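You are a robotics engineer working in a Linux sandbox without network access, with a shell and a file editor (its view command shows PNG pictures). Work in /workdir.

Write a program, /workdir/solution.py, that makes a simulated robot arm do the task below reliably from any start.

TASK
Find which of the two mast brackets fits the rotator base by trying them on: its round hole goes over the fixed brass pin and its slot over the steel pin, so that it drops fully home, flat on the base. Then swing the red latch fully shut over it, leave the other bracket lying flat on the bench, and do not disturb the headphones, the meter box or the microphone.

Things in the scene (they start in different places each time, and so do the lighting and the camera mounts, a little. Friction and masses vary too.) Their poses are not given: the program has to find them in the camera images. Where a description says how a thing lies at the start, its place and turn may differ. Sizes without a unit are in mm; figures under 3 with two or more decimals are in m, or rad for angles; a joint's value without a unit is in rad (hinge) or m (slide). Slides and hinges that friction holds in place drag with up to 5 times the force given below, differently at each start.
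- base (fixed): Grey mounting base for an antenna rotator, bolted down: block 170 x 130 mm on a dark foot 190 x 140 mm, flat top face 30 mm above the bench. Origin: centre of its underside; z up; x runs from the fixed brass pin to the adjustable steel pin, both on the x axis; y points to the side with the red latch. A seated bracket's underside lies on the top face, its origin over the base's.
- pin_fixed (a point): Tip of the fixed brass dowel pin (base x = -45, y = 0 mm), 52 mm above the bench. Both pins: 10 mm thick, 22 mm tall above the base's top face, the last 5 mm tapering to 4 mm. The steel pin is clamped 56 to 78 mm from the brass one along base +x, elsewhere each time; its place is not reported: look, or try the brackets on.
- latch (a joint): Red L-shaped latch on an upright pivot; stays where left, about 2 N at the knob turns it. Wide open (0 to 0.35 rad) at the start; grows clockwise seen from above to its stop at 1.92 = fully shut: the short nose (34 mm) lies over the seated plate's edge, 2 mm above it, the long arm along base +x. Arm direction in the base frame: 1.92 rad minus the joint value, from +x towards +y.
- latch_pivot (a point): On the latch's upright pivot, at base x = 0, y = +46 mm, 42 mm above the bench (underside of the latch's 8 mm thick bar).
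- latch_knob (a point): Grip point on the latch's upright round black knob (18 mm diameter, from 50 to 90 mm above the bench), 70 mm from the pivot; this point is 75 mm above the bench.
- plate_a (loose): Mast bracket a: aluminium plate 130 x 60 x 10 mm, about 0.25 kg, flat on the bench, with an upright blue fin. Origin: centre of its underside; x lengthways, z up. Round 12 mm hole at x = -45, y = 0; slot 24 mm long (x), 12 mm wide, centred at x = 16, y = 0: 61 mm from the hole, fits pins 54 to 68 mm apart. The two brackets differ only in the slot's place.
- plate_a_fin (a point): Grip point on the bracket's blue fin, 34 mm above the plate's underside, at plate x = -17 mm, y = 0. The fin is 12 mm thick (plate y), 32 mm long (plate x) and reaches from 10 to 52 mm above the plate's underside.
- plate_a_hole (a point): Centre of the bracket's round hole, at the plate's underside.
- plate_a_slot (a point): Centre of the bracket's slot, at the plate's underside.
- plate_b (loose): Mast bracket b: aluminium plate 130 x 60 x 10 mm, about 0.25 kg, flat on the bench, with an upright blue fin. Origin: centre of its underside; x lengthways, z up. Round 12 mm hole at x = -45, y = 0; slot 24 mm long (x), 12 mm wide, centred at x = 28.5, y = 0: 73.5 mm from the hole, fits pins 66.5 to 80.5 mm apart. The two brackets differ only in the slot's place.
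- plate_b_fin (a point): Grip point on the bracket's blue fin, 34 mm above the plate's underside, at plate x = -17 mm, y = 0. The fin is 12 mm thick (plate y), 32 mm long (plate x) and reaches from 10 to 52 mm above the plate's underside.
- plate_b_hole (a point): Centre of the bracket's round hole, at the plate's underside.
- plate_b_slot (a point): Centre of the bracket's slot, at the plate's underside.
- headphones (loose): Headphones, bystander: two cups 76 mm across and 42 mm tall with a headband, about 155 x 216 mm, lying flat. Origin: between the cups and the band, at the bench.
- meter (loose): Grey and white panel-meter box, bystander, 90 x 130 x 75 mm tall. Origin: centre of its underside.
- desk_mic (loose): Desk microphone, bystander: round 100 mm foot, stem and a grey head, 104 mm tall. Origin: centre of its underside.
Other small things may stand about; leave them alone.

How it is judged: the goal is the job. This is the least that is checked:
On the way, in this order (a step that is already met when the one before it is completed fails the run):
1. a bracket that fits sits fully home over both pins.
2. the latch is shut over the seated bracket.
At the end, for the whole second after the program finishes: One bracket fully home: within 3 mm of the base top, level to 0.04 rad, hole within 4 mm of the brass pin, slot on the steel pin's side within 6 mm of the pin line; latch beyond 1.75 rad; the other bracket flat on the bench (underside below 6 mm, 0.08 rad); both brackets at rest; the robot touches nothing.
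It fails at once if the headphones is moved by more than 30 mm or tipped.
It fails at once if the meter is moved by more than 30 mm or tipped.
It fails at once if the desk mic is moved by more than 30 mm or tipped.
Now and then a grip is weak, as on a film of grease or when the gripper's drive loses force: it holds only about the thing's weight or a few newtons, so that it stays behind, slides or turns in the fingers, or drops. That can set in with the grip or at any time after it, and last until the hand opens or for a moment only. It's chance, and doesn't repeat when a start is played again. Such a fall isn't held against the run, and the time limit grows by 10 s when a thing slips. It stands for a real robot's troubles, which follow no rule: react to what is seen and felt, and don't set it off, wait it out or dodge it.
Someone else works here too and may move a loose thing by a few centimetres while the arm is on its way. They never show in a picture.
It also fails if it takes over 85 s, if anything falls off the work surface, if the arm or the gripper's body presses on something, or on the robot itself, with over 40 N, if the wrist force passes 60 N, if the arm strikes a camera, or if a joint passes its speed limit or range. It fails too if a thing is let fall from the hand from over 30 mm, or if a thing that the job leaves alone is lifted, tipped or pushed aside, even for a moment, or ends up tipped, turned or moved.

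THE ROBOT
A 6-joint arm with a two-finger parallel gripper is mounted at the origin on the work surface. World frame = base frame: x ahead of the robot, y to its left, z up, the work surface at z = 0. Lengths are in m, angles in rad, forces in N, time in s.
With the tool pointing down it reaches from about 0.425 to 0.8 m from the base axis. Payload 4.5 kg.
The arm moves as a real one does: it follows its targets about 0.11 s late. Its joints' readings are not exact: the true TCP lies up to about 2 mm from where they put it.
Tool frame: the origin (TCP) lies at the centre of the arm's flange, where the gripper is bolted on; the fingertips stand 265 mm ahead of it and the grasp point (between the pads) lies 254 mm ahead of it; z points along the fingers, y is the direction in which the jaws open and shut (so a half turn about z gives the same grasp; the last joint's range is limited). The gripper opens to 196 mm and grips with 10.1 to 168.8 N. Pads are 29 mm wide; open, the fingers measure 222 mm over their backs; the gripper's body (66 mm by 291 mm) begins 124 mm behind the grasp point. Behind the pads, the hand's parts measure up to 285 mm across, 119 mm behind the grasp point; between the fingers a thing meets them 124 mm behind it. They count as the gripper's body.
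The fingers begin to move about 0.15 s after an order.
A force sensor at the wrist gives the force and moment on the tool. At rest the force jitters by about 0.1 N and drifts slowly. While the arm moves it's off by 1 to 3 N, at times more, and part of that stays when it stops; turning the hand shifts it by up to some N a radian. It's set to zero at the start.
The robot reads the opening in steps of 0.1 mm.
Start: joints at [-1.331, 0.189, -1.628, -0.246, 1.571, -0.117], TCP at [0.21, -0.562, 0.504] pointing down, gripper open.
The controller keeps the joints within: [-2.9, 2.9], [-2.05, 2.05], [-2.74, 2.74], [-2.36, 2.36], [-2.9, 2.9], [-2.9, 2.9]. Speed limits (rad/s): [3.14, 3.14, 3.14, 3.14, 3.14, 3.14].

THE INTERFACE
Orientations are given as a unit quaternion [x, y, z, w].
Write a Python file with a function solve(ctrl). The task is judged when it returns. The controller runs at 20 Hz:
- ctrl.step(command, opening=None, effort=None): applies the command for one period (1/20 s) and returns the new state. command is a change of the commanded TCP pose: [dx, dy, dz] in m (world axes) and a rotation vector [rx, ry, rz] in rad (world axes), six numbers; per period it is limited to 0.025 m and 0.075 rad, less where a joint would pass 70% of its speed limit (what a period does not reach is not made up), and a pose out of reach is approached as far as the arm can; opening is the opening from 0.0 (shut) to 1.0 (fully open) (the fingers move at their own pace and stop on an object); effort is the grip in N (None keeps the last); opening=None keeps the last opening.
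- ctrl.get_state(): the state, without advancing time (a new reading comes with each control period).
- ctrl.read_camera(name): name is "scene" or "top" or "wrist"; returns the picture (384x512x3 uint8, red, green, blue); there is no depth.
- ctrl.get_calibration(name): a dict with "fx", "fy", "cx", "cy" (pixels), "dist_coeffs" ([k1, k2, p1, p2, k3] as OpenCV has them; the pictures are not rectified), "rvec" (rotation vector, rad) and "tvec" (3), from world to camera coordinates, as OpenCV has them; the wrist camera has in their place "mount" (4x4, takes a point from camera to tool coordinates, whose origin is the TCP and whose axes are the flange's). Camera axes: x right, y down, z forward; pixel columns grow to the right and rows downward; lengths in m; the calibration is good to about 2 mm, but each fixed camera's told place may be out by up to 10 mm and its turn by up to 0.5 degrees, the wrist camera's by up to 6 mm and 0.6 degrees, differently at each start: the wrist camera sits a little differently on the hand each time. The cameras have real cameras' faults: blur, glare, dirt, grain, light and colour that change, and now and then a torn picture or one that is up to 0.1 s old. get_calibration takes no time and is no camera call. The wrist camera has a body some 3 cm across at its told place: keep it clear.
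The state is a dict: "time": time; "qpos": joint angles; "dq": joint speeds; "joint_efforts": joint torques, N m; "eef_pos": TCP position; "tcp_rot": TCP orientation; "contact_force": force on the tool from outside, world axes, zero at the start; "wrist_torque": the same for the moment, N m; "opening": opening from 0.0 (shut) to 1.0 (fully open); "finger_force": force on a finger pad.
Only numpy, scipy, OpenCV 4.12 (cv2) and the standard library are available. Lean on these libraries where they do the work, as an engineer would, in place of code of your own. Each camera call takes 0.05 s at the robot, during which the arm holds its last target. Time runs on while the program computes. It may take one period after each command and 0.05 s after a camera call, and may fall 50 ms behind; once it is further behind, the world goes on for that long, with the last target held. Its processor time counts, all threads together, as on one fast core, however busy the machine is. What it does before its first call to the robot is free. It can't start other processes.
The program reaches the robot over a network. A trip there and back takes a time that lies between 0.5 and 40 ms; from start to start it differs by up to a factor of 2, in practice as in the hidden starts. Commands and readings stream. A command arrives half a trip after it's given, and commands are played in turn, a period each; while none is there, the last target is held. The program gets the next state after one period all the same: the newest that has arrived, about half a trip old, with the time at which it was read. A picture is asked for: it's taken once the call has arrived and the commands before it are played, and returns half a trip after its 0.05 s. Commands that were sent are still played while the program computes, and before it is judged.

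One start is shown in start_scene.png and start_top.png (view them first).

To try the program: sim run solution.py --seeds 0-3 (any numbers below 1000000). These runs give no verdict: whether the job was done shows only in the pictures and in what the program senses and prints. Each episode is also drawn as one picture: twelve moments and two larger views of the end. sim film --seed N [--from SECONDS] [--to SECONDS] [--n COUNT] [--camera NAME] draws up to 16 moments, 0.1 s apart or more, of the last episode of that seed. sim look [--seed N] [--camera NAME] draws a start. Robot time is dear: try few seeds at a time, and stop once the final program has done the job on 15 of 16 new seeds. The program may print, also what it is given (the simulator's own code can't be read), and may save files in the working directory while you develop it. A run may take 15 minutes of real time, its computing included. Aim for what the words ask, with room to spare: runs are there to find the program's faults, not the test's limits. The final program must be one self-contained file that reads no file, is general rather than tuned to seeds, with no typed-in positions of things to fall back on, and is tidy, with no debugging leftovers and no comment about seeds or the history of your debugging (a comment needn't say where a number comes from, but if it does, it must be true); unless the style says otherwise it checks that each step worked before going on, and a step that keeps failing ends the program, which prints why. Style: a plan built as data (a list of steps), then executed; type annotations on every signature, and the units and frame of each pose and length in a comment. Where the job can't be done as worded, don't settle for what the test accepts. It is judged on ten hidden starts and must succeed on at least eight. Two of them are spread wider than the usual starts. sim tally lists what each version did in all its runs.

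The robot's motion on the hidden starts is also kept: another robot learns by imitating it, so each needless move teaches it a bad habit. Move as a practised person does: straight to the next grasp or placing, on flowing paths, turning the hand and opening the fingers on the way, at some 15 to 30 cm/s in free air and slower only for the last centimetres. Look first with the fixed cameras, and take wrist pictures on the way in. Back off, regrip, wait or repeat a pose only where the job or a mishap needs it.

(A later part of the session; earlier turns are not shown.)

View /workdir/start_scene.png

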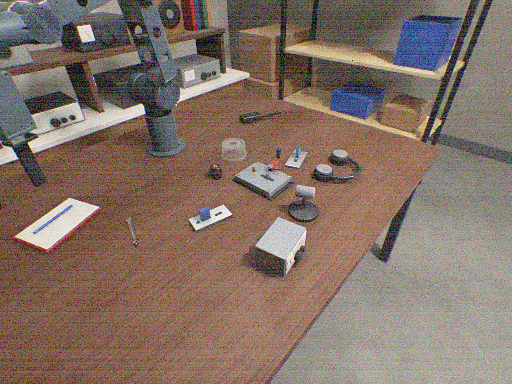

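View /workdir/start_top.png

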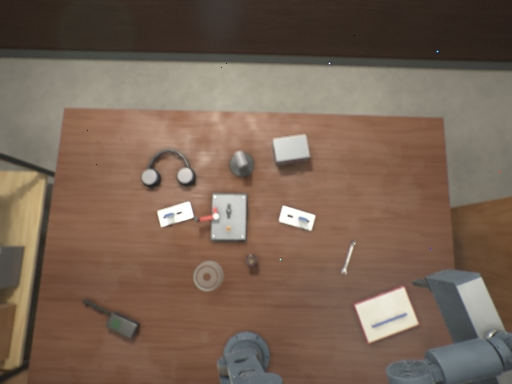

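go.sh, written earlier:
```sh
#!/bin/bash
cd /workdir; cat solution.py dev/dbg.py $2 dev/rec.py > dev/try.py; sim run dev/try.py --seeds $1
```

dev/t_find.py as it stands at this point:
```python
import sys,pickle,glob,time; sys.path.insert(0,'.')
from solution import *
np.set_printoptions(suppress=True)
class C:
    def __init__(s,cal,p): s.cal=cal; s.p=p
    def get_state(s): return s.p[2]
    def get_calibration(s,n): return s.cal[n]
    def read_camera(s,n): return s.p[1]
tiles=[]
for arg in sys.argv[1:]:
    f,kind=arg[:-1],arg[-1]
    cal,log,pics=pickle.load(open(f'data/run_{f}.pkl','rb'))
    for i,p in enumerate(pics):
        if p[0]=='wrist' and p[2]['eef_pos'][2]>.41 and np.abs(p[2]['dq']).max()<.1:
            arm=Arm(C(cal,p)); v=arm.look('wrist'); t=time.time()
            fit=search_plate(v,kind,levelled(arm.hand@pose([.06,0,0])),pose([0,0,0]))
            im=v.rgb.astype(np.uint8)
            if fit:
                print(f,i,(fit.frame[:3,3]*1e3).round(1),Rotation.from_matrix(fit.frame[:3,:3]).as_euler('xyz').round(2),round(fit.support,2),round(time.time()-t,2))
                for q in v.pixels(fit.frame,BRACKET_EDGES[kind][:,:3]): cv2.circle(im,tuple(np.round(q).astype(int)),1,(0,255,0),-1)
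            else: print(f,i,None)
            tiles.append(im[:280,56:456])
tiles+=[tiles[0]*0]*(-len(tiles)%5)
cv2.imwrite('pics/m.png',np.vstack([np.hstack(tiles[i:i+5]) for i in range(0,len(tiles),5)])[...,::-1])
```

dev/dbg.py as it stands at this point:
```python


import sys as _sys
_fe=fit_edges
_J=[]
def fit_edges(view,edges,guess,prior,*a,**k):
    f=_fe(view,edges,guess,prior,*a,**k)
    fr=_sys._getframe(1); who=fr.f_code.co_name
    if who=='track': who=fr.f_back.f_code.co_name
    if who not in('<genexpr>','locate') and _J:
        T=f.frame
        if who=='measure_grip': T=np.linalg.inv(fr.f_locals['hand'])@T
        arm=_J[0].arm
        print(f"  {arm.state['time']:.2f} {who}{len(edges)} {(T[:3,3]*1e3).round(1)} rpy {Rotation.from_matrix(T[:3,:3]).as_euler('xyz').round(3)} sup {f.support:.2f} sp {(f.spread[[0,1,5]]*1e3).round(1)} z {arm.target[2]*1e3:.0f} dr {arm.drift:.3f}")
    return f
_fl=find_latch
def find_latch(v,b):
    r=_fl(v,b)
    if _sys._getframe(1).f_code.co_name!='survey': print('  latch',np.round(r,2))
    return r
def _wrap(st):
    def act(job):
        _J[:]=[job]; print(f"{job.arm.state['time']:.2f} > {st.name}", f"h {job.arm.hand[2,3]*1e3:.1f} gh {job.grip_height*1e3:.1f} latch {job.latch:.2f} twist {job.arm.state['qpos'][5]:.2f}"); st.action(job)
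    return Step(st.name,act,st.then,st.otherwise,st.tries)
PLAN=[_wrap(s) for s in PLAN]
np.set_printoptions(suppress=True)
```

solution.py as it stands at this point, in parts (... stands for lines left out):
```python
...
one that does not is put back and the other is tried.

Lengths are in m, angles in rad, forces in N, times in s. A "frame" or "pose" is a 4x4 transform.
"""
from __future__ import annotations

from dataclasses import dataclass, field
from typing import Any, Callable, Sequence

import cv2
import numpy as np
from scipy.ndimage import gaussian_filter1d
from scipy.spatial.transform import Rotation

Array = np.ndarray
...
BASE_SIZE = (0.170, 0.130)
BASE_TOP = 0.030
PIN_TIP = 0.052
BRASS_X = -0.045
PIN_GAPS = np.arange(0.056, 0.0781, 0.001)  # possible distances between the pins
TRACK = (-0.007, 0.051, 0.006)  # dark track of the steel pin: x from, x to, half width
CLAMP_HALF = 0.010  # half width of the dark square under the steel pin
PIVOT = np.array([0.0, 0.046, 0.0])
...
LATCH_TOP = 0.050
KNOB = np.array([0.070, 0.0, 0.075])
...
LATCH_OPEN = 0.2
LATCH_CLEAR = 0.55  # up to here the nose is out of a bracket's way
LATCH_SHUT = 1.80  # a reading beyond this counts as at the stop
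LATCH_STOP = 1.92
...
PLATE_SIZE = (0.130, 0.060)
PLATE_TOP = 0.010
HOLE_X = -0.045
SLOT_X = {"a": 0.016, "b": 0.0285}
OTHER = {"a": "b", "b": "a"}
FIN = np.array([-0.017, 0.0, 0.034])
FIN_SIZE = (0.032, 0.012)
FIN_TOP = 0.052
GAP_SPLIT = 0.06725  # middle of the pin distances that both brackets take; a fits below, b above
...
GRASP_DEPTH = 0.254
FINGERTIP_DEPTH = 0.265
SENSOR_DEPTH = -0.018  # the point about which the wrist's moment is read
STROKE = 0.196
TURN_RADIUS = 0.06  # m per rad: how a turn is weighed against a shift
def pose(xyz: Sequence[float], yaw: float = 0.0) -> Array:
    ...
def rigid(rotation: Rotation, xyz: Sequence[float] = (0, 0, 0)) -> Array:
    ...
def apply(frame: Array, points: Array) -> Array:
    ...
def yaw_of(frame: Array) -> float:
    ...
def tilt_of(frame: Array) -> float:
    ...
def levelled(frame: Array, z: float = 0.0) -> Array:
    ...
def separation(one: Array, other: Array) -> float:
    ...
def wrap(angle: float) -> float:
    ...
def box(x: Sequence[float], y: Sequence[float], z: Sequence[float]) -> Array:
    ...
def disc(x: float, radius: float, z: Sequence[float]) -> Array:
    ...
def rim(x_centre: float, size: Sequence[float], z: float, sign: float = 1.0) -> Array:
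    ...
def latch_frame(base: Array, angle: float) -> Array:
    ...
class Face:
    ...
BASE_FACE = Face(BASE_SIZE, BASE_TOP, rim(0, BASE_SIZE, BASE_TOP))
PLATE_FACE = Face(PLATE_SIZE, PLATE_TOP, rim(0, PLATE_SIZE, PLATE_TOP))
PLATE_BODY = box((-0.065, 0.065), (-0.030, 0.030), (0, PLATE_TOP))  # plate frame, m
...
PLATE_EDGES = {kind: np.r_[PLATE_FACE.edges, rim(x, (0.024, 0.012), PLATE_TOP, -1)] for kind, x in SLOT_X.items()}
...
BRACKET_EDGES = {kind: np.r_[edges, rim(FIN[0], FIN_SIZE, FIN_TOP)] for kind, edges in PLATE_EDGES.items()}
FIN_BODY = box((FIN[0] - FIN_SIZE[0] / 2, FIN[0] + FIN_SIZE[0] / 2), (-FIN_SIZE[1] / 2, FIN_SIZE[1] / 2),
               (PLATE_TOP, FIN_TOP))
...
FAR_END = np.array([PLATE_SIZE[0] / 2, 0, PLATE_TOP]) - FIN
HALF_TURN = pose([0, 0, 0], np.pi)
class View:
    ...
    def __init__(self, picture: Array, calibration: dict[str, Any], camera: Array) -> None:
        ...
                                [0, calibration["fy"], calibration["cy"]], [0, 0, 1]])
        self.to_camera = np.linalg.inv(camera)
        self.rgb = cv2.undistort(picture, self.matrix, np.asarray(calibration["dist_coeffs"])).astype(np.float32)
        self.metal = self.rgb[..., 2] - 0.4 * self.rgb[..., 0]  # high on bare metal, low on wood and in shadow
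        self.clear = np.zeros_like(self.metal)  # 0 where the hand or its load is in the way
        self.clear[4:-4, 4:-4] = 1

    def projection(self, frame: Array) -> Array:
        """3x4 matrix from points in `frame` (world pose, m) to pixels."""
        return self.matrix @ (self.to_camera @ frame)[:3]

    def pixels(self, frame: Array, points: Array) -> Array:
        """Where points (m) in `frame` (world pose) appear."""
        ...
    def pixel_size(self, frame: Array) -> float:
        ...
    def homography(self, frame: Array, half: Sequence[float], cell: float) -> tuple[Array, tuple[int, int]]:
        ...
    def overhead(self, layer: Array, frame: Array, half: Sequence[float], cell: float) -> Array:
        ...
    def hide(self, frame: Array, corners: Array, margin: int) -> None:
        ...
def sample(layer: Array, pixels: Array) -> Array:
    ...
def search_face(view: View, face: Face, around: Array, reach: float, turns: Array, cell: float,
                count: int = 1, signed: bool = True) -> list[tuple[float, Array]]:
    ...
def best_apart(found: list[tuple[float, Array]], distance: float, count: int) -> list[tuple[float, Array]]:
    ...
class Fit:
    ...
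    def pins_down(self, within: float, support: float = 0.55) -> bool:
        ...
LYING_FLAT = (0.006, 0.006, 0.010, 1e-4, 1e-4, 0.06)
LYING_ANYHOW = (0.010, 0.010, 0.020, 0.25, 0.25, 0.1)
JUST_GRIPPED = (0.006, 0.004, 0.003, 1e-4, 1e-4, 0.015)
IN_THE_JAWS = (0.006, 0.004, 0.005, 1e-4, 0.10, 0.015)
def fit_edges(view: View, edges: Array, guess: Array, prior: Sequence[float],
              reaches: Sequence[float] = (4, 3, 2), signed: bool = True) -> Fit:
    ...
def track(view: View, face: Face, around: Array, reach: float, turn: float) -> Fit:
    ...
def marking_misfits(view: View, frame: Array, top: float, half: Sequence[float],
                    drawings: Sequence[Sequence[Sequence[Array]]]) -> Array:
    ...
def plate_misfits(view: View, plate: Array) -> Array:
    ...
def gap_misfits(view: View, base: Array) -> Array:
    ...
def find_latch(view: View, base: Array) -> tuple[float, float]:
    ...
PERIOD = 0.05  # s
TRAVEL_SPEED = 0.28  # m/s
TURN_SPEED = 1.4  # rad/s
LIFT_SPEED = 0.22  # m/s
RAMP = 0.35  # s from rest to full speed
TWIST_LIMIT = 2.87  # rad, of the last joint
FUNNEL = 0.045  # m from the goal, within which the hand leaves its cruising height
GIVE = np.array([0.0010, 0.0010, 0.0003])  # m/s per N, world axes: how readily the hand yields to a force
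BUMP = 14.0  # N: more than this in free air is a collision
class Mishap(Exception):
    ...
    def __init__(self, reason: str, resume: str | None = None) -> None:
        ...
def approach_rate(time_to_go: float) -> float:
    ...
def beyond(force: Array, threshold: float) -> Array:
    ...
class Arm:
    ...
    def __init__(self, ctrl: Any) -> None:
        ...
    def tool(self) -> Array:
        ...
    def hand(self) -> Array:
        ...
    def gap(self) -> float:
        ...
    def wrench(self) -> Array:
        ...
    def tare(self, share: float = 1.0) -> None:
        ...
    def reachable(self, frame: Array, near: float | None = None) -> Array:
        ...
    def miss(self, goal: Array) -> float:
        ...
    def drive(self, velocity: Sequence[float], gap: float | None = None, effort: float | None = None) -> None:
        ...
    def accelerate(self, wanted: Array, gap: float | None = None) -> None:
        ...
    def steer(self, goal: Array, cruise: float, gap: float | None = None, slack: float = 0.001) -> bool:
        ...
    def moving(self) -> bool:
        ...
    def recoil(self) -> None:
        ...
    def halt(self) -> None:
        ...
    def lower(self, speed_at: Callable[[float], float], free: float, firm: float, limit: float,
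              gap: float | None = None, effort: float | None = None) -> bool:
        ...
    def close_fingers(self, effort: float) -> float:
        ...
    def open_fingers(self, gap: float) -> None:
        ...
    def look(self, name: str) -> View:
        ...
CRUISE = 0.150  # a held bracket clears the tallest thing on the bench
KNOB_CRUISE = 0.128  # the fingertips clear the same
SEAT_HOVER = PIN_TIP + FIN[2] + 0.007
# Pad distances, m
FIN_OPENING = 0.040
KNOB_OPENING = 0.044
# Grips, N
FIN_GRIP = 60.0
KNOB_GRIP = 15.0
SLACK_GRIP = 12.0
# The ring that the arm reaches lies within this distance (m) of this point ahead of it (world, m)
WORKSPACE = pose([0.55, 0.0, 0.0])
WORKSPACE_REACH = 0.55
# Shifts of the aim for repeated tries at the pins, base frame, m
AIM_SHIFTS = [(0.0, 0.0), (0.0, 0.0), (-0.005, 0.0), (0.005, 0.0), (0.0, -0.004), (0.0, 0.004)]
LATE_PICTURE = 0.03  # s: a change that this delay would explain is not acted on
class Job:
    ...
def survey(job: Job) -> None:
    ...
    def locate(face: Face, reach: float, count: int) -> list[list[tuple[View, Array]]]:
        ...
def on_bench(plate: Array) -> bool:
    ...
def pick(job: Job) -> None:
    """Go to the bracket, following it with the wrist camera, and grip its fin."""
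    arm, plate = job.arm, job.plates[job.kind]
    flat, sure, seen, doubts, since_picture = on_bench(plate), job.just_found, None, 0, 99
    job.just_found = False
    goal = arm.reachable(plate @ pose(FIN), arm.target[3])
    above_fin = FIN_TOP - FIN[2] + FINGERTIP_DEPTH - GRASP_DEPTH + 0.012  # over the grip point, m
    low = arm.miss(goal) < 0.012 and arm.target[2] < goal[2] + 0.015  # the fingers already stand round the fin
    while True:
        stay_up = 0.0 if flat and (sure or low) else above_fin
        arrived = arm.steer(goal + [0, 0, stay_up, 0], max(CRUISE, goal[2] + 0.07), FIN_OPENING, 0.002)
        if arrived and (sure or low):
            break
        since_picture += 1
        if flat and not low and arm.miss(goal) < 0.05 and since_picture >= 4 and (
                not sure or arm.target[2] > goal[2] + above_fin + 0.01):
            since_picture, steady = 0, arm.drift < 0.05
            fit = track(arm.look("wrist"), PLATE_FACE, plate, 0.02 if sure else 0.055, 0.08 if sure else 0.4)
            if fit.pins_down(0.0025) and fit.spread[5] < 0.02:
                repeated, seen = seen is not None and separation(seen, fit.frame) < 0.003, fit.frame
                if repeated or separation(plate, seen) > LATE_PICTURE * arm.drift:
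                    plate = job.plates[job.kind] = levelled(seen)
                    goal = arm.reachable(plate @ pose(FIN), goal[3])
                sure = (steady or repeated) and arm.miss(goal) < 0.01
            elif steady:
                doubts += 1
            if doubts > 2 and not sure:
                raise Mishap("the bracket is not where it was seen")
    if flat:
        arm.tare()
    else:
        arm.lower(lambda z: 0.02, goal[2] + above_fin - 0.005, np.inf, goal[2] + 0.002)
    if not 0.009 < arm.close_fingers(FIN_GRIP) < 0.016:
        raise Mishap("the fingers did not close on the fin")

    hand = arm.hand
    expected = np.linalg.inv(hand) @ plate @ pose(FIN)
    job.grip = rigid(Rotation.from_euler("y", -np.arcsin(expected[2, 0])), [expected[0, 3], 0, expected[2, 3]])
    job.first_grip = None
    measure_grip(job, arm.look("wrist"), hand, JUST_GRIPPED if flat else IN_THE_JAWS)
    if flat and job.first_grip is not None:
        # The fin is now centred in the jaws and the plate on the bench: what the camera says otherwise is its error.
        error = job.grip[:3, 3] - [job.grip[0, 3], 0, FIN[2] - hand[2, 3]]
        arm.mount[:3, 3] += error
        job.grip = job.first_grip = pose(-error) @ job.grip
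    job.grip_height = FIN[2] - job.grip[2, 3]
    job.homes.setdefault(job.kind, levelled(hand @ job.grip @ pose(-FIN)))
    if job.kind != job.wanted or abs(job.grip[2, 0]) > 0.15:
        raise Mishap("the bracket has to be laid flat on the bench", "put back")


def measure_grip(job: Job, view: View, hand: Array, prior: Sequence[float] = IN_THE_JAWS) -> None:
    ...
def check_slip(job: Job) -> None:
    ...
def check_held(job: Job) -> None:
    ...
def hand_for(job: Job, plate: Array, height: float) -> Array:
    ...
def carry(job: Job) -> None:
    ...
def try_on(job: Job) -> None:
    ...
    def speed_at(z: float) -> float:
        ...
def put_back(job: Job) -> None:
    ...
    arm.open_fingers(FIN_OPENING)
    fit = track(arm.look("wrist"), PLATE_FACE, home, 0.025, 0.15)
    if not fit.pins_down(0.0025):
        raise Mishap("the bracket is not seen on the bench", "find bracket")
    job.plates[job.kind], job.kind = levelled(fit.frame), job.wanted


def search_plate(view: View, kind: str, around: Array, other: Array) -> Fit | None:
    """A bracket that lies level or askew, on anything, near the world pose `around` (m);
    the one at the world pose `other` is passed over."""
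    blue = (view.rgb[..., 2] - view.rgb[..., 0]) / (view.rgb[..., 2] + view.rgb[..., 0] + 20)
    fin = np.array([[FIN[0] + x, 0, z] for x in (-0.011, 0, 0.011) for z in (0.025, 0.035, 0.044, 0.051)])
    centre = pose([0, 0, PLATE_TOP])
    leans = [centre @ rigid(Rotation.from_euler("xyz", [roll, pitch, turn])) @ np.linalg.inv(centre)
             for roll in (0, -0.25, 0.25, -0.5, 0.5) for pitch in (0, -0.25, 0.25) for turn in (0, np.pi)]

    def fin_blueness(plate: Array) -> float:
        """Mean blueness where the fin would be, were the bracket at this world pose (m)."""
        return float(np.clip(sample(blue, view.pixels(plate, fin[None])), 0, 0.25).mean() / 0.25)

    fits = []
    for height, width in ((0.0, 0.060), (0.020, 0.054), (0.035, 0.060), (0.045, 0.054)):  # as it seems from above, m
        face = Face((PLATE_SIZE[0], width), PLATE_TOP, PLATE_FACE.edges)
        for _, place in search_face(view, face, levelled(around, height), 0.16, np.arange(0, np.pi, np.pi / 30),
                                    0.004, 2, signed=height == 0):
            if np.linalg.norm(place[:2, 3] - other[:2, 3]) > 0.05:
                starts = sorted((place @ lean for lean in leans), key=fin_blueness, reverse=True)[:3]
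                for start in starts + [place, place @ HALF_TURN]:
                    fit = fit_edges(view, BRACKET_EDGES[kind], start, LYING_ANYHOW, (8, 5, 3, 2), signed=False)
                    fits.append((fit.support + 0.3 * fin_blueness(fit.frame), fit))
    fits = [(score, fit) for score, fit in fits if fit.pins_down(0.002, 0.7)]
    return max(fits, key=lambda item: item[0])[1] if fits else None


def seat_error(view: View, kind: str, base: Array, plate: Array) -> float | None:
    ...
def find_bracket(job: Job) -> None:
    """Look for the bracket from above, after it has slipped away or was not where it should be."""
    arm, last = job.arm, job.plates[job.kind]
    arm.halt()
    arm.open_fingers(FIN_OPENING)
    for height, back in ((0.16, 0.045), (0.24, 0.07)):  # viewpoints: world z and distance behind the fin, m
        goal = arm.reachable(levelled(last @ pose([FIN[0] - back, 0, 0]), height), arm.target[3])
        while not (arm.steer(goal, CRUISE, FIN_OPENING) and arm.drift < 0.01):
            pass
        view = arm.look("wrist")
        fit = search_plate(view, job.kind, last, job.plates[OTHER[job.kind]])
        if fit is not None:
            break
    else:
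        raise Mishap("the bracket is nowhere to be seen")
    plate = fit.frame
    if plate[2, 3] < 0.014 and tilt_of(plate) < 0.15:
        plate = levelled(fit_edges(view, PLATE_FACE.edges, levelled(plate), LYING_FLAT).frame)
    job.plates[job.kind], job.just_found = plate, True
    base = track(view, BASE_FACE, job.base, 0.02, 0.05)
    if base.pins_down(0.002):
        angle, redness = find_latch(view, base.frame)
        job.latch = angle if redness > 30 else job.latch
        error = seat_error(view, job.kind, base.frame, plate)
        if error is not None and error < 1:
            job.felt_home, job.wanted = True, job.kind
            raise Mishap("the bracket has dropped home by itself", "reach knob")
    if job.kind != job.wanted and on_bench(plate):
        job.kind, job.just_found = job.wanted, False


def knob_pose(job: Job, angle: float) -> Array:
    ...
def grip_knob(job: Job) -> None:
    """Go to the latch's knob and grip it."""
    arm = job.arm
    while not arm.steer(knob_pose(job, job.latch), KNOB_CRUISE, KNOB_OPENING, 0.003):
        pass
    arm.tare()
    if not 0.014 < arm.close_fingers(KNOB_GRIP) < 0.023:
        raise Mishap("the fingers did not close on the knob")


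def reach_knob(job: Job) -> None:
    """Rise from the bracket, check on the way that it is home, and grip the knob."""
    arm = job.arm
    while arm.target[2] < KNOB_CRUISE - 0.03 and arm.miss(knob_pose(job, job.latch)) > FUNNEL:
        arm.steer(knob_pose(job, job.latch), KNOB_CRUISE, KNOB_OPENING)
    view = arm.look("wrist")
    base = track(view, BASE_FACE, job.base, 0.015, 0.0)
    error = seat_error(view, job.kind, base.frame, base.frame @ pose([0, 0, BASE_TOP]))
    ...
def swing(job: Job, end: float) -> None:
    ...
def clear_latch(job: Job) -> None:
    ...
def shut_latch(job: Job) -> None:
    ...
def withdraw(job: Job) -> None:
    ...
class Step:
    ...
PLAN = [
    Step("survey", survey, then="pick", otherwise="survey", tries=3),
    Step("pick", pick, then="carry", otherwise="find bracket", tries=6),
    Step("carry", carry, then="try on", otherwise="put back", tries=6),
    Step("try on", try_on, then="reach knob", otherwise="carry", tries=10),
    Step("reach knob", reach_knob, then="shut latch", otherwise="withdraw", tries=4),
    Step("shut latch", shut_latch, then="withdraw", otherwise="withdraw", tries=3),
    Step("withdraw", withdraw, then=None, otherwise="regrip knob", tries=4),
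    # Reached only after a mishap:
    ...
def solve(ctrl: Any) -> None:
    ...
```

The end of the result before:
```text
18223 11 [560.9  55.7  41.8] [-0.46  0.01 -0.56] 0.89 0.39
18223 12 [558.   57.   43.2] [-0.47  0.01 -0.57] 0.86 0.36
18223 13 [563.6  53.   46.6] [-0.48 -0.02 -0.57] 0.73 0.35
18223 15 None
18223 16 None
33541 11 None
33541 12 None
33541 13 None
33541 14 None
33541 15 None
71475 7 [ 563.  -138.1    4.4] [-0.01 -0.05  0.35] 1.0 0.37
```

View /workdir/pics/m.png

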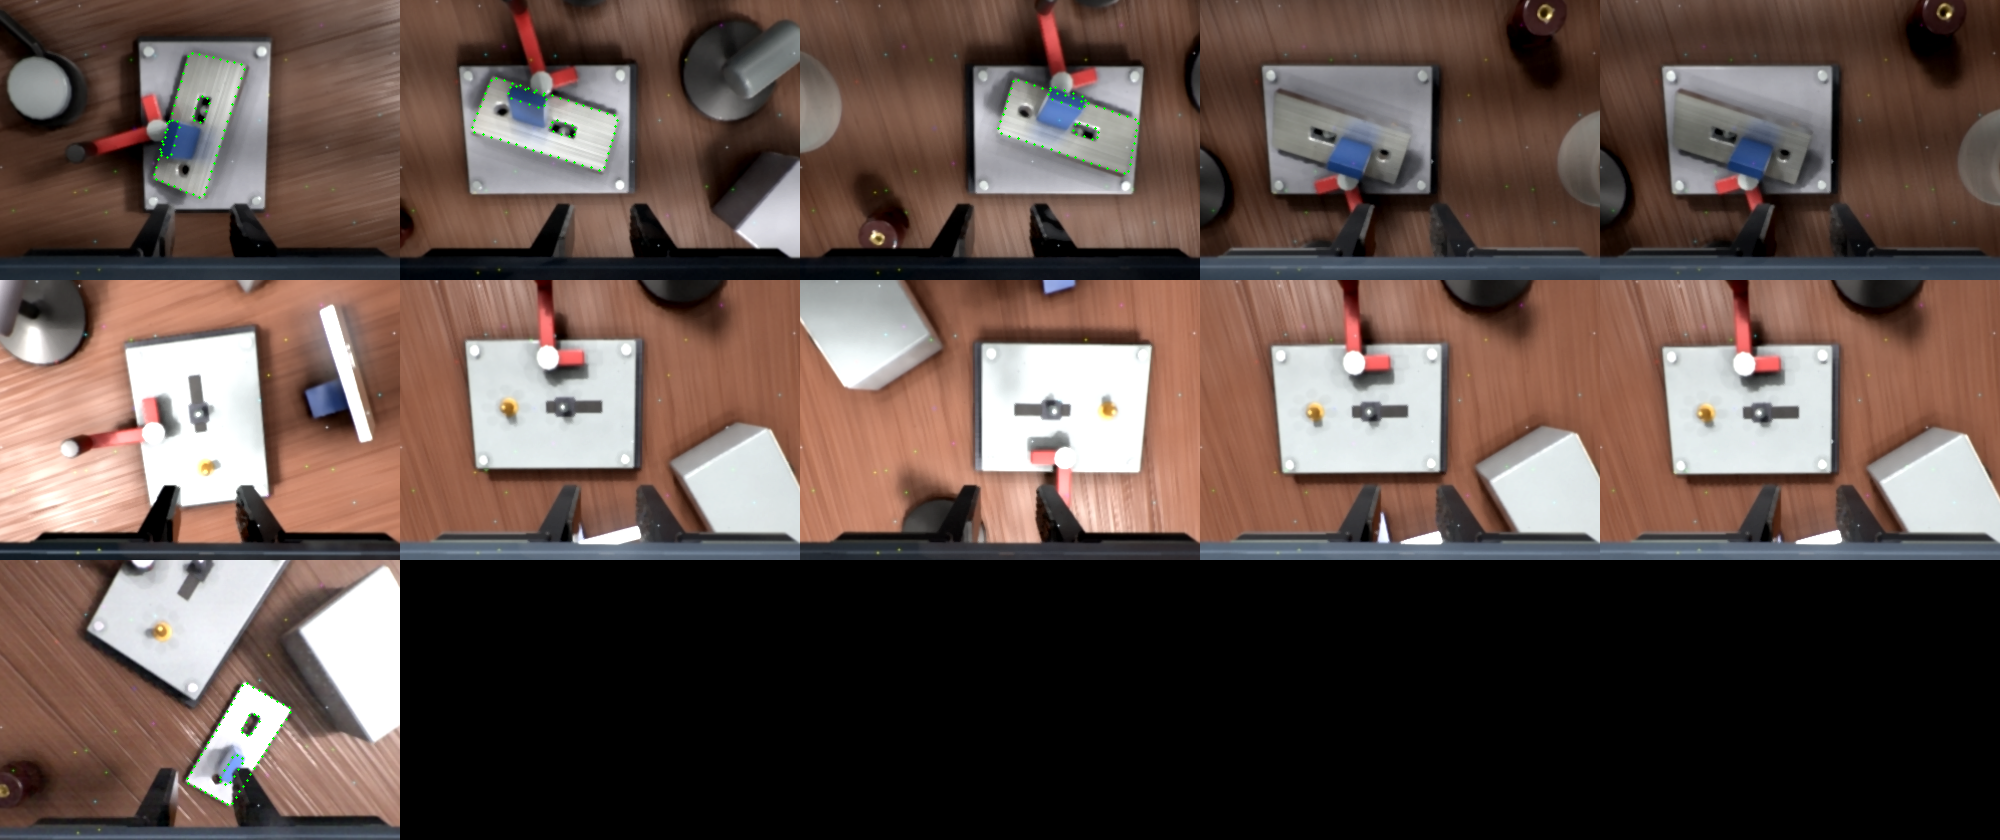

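```bash
cd /workdir; python3 - <<'E'
exec(open('dev/ed.py').read())
between("    fits = []\n    for height, width","    fits = [(score, fit) for",'''    fits = []
    for height, width in ((0.0, 0.060), (0.020, 0.054), (0.035, 0.060), (0.045, 0.054)):  # as it seems from above, m
        face, plane = Face((PLATE_SIZE[0], width), PLATE_TOP, PLATE_FACE.edges), levelled(around, height)
        bluest = plane @ pose([*bluest_spot(view, plane @ pose([0, 0, 0.03]), reach), 0])
        for middle, extent in ((plane, reach), (bluest, 0.032)):
            place = search_face(view, face, middle, extent, np.arange(0, np.pi, np.pi / 30), 0.004,
                                signed=height == 0)[0][1]
            starts = sorted((place @ lean for lean in leans), key=fin_blueness, reverse=True)[:4]
            for start in starts + [place, place @ HALF_TURN]:
                fit = fit_edges(view, BRACKET_EDGES[kind], start, LYING_ANYHOW, (8, 5, 3, 2), signed=False)
                fits.append((fit.support + 0.3 * fin_blueness(fit.frame), fit))
''')
between("def search_plate","    fin = np.array([[FIN[0] + x",'''def bluest_spot(view: View, plane: Array, reach: float) -> Array:
    """Where the picture is bluest on the xy plane of a world pose, within `reach` of its origin: x, y in it, m."""
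    cell = 0.002
    patch = cv2.GaussianBlur(view.overhead(view.blueness * view.clear, plane, (reach, reach), cell), (0, 0), 4)
    return (np.array(cv2.minMaxLoc(patch)[3]) - len(patch) // 2) * cell


def search_plate(view: View, kind: str, around: Array, reach: float) -> Fit | None:
    """A bracket that lies level or askew, on anything, within `reach` (m) of the world pose `around`."""
''')
rep("np.clip(sample(blue, view.pixels(plate, fin[None])), 0, 0.25).mean() / 0.25","sample(view.blueness, view.pixels(plate, fin[None])).mean()")
rep('''    def projection(self''','''    @cached_property
    def blueness(self) -> Array:
        """1 on the fins' blue, 0 on grey and on wood."""
        red, blue = self.rgb[..., 0], self.rgb[..., 2]
        return np.clip(4 * (blue - red) / (blue + red + 20), 0, 1)

    def projection(self''')
rep("from typing","from functools import cached_property\nfrom typing")
rep('''        fit = search_plate(view, job.kind, last, job.plates[OTHER[job.kind]])''','''        other = job.plates[OTHER[job.kind]]
        if np.linalg.norm(other[:2, 3] - arm.target[:2]) < 0.35:
            view.hide(other, np.r_[PLATE_BODY, FIN_BODY], 4)
        fit = search_plate(view, job.kind, last, 0.16)''')
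between("    if flat:\n        arm.tare()","    job.grip = rigid(",'''    if flat:
        arm.tare()
    else:
        arm.lower(lambda z: 0.02, goal[2] + above_fin - 0.005, np.inf, goal[2] + 0.002)
    expected = np.linalg.inv(arm.hand) @ plate @ pose(FIN)
    if not flat and arm.close_fingers(SLACK_GRIP) > 0.009:  # a hard grip would wrench it against what it leans on
        goal = arm.target + [0, 0, 0.03, 0]
        while not arm.steer(goal, CRUISE, slack=0.003):
            pass
    if not 0.009 < arm.close_fingers(FIN_GRIP) < 0.016:
        raise Mishap("the fingers did not close on the fin")

    hand = arm.hand
''')
rep("SLACK_GRIP = 12.0","SLACK_GRIP = 15.0")
save()
E
sed -i 's/,pose(\[0,0,0\]))$/,.16)/' dev/t_find.py; export OPENBLAS_NUM_THREADS=1 OPENCV_FOR_THREADS_NUM=1; python3 dev/t_find.py 18223a 33541a 71475b
sed -i "s/if who not in('<genexpr>','locate')/if who not in('<genexpr>','locate','search_plate')/" dev/dbg.py
cat >> dev/dbg.py <<'E'
_sp=search_plate
def search_plate(*a):
    f=_sp(*a)
    print('  FOUND',None if f is None else ((f.frame[:3,3]*1e3).round(1),Rotation.from_matrix(f.frame[:3,:3]).as_euler('xyz').round(2),round(f.support,2)))
    return f
E
dev/go.sh 16-27 > data/out1.txt; grep -v "^      \| > \|printed\|drawn" data/out1.txt
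```

```text
18223 11 [560.8  55.8  41.6] [-0.46  0.01 -0.56] 0.9 0.4
18223 12 [558.   57.   43.2] [-0.47  0.01 -0.57] 0.86 0.4
18223 13 [563.6  53.   46.6] [-0.48 -0.02 -0.57] 0.73 0.41
18223 15 None
18223 16 None
33541 11 None
33541 12 None
33541 13 None
33541 14 None
33541 15 None
71475 7 [ 563.  -138.1    4.4] [-0.01 -0.05  0.35] 1.0 0.41
seed 16: ran (15.62 s, 0.23 s of it while the program computed)
  peaks (forces smoothed over 0.04 s; joint_speed as a share of its limit): {'wrist_N': 21.22, 'joint_speed': 0.41}; upsets: ['plate_a was moved 20 mm at 6.4 s']
    the pins look 70.9 mm apart: trying bracket b first
    done: bracket b is home and the latch stands at 1.92 rad
    log data/run_54099.pkl
seed 17: ran (19.7 s, 0.6 s of it while the program computed)
  peaks (forces smoothed over 0.04 s; joint_speed as a share of its limit): {'wrist_N': 24.94, 'joint_speed': 0.39}
    the pins look 62.0 mm apart: trying bracket a first
    5.9 s, carry: the bracket slipped out of the fingers
    done: bracket a is home and the latch stands at 1.92 rad
    log data/run_21153.pkl
seed 18: ran (16.83 s, 0.2 s of it while the program computed)
  peaks (forces smoothed over 0.04 s; joint_speed as a share of its limit): {'wrist_N': 23.07, 'joint_speed': 0.55}
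    the pins look 77.7 mm apart: trying bracket b first
    done: bracket b is home and the latch stands at 1.92 rad
    log data/run_35928.pkl
seed 19: ran (16.77 s, 0.2 s of it while the program computed)
  peaks (forces smoothed over 0.04 s; joint_speed as a share of its limit): {'wrist_N': 14.81, 'joint_speed': 0.39}
    the pins look 63.4 mm apart: trying bracket a first
    done: bracket a is home and the latch stands at 1.92 rad
    log data/run_56189.pkl
seed 20: ran (14.54 s, 0.22 s of it while the program computed)
  peaks (forces smoothed over 0.04 s; joint_speed as a share of its limit): {'wrist_N': 16.47, 'joint_speed': 0.6}; upsets: ['plate_a was moved 26 mm at 1.6 s']
    the pins look 65.7 mm apart: trying bracket a first
    done: bracket a is home and the latch stands at 1.92 rad
    log data/run_41166.pkl
seed 21: ran (13.77 s, 0.19 s of it while the program computed)
  peaks (forces smoothed over 0.04 s; joint_speed as a share of its limit): {'wrist_N': 16.92, 'joint_speed': 0.4}
    the pins look 68.5 mm apart: trying bracket b first
    done: bracket b is home and the latch stands at 1.92 rad
    log data/run_50853.pkl
seed 22: ran (15.02 s, 0.19 s of it while the program computed)
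  peaks (forces smoothed over 0.04 s; joint_speed as a share of its limit): {'wrist_N': 15.49, 'joint_speed': 0.59}
    the pins look 64.3 mm apart: trying bracket a first
    done: bracket a is home and the latch stands at 1.92 rad
    log data/run_42651.pkl
seed 23: ran (15.52 s, 0.1 s of it while the program computed)
  peaks (forces smoothed over 0.04 s; joint_speed as a share of its limit): {'wrist_N': 11.8, 'joint_speed': 0.55}; upsets: ['plate_a was moved 27 mm at 6.9 s']
    the pins look 68.7 mm apart: trying bracket b first
    done: bracket b is home and the latch stands at 1.92 rad
    log data/run_30359.pkl
seed 24: ran (13.97 s, 0.33 s of it while the program computed)
  peaks (forces smoothed over 0.04 s; joint_speed as a share of its limit): {'wrist_N': 33.21, 'joint_speed': 0.4}; upsets: ['plate_a was moved 35 mm at 9.2 s']
    the pins look 68.2 mm apart: trying bracket b first
    done: bracket b is home and the latch stands at 1.92 rad
    log data/run_21693.pkl
seed 25: ran (17.58 s, 0.2 s of it while the program computed)
  peaks (forces smoothed over 0.04 s; joint_speed as a share of its limit): {'wrist_N': 14.84, 'joint_speed': 0.39}
    the pins look 56.3 mm apart: trying bracket a first
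    done: bracket a is home and the latch stands at 1.92 rad
    log data/run_58274.pkl
seed 26: ran (16.54 s, 0.32 s of it while the program computed)
  peaks (forces smoothed over 0.04 s; joint_speed as a share of its limit): {'wrist_N': 12.28, 'joint_speed': 0.4}
    the pins look 75.9 mm apart: trying bracket b first
    done: bracket b is home and the latch stands at 1.92 rad
    log data/run_13106.pkl
seed 27: ran (17.34 s, 0.22 s of it while the program computed)
  peaks (forces smoothed over 0.04 s; joint_speed as a share of its limit): {'wrist_N': 19.87, 'joint_speed': 0.39}; upsets: ['plate_a was moved 32 mm at 1.0 s']
    the pins look 72.2 mm apart: trying bracket b first
    done: bracket b is home and the latch stands at 1.92 rad
    log data/run_91071.pkl
12 run
```

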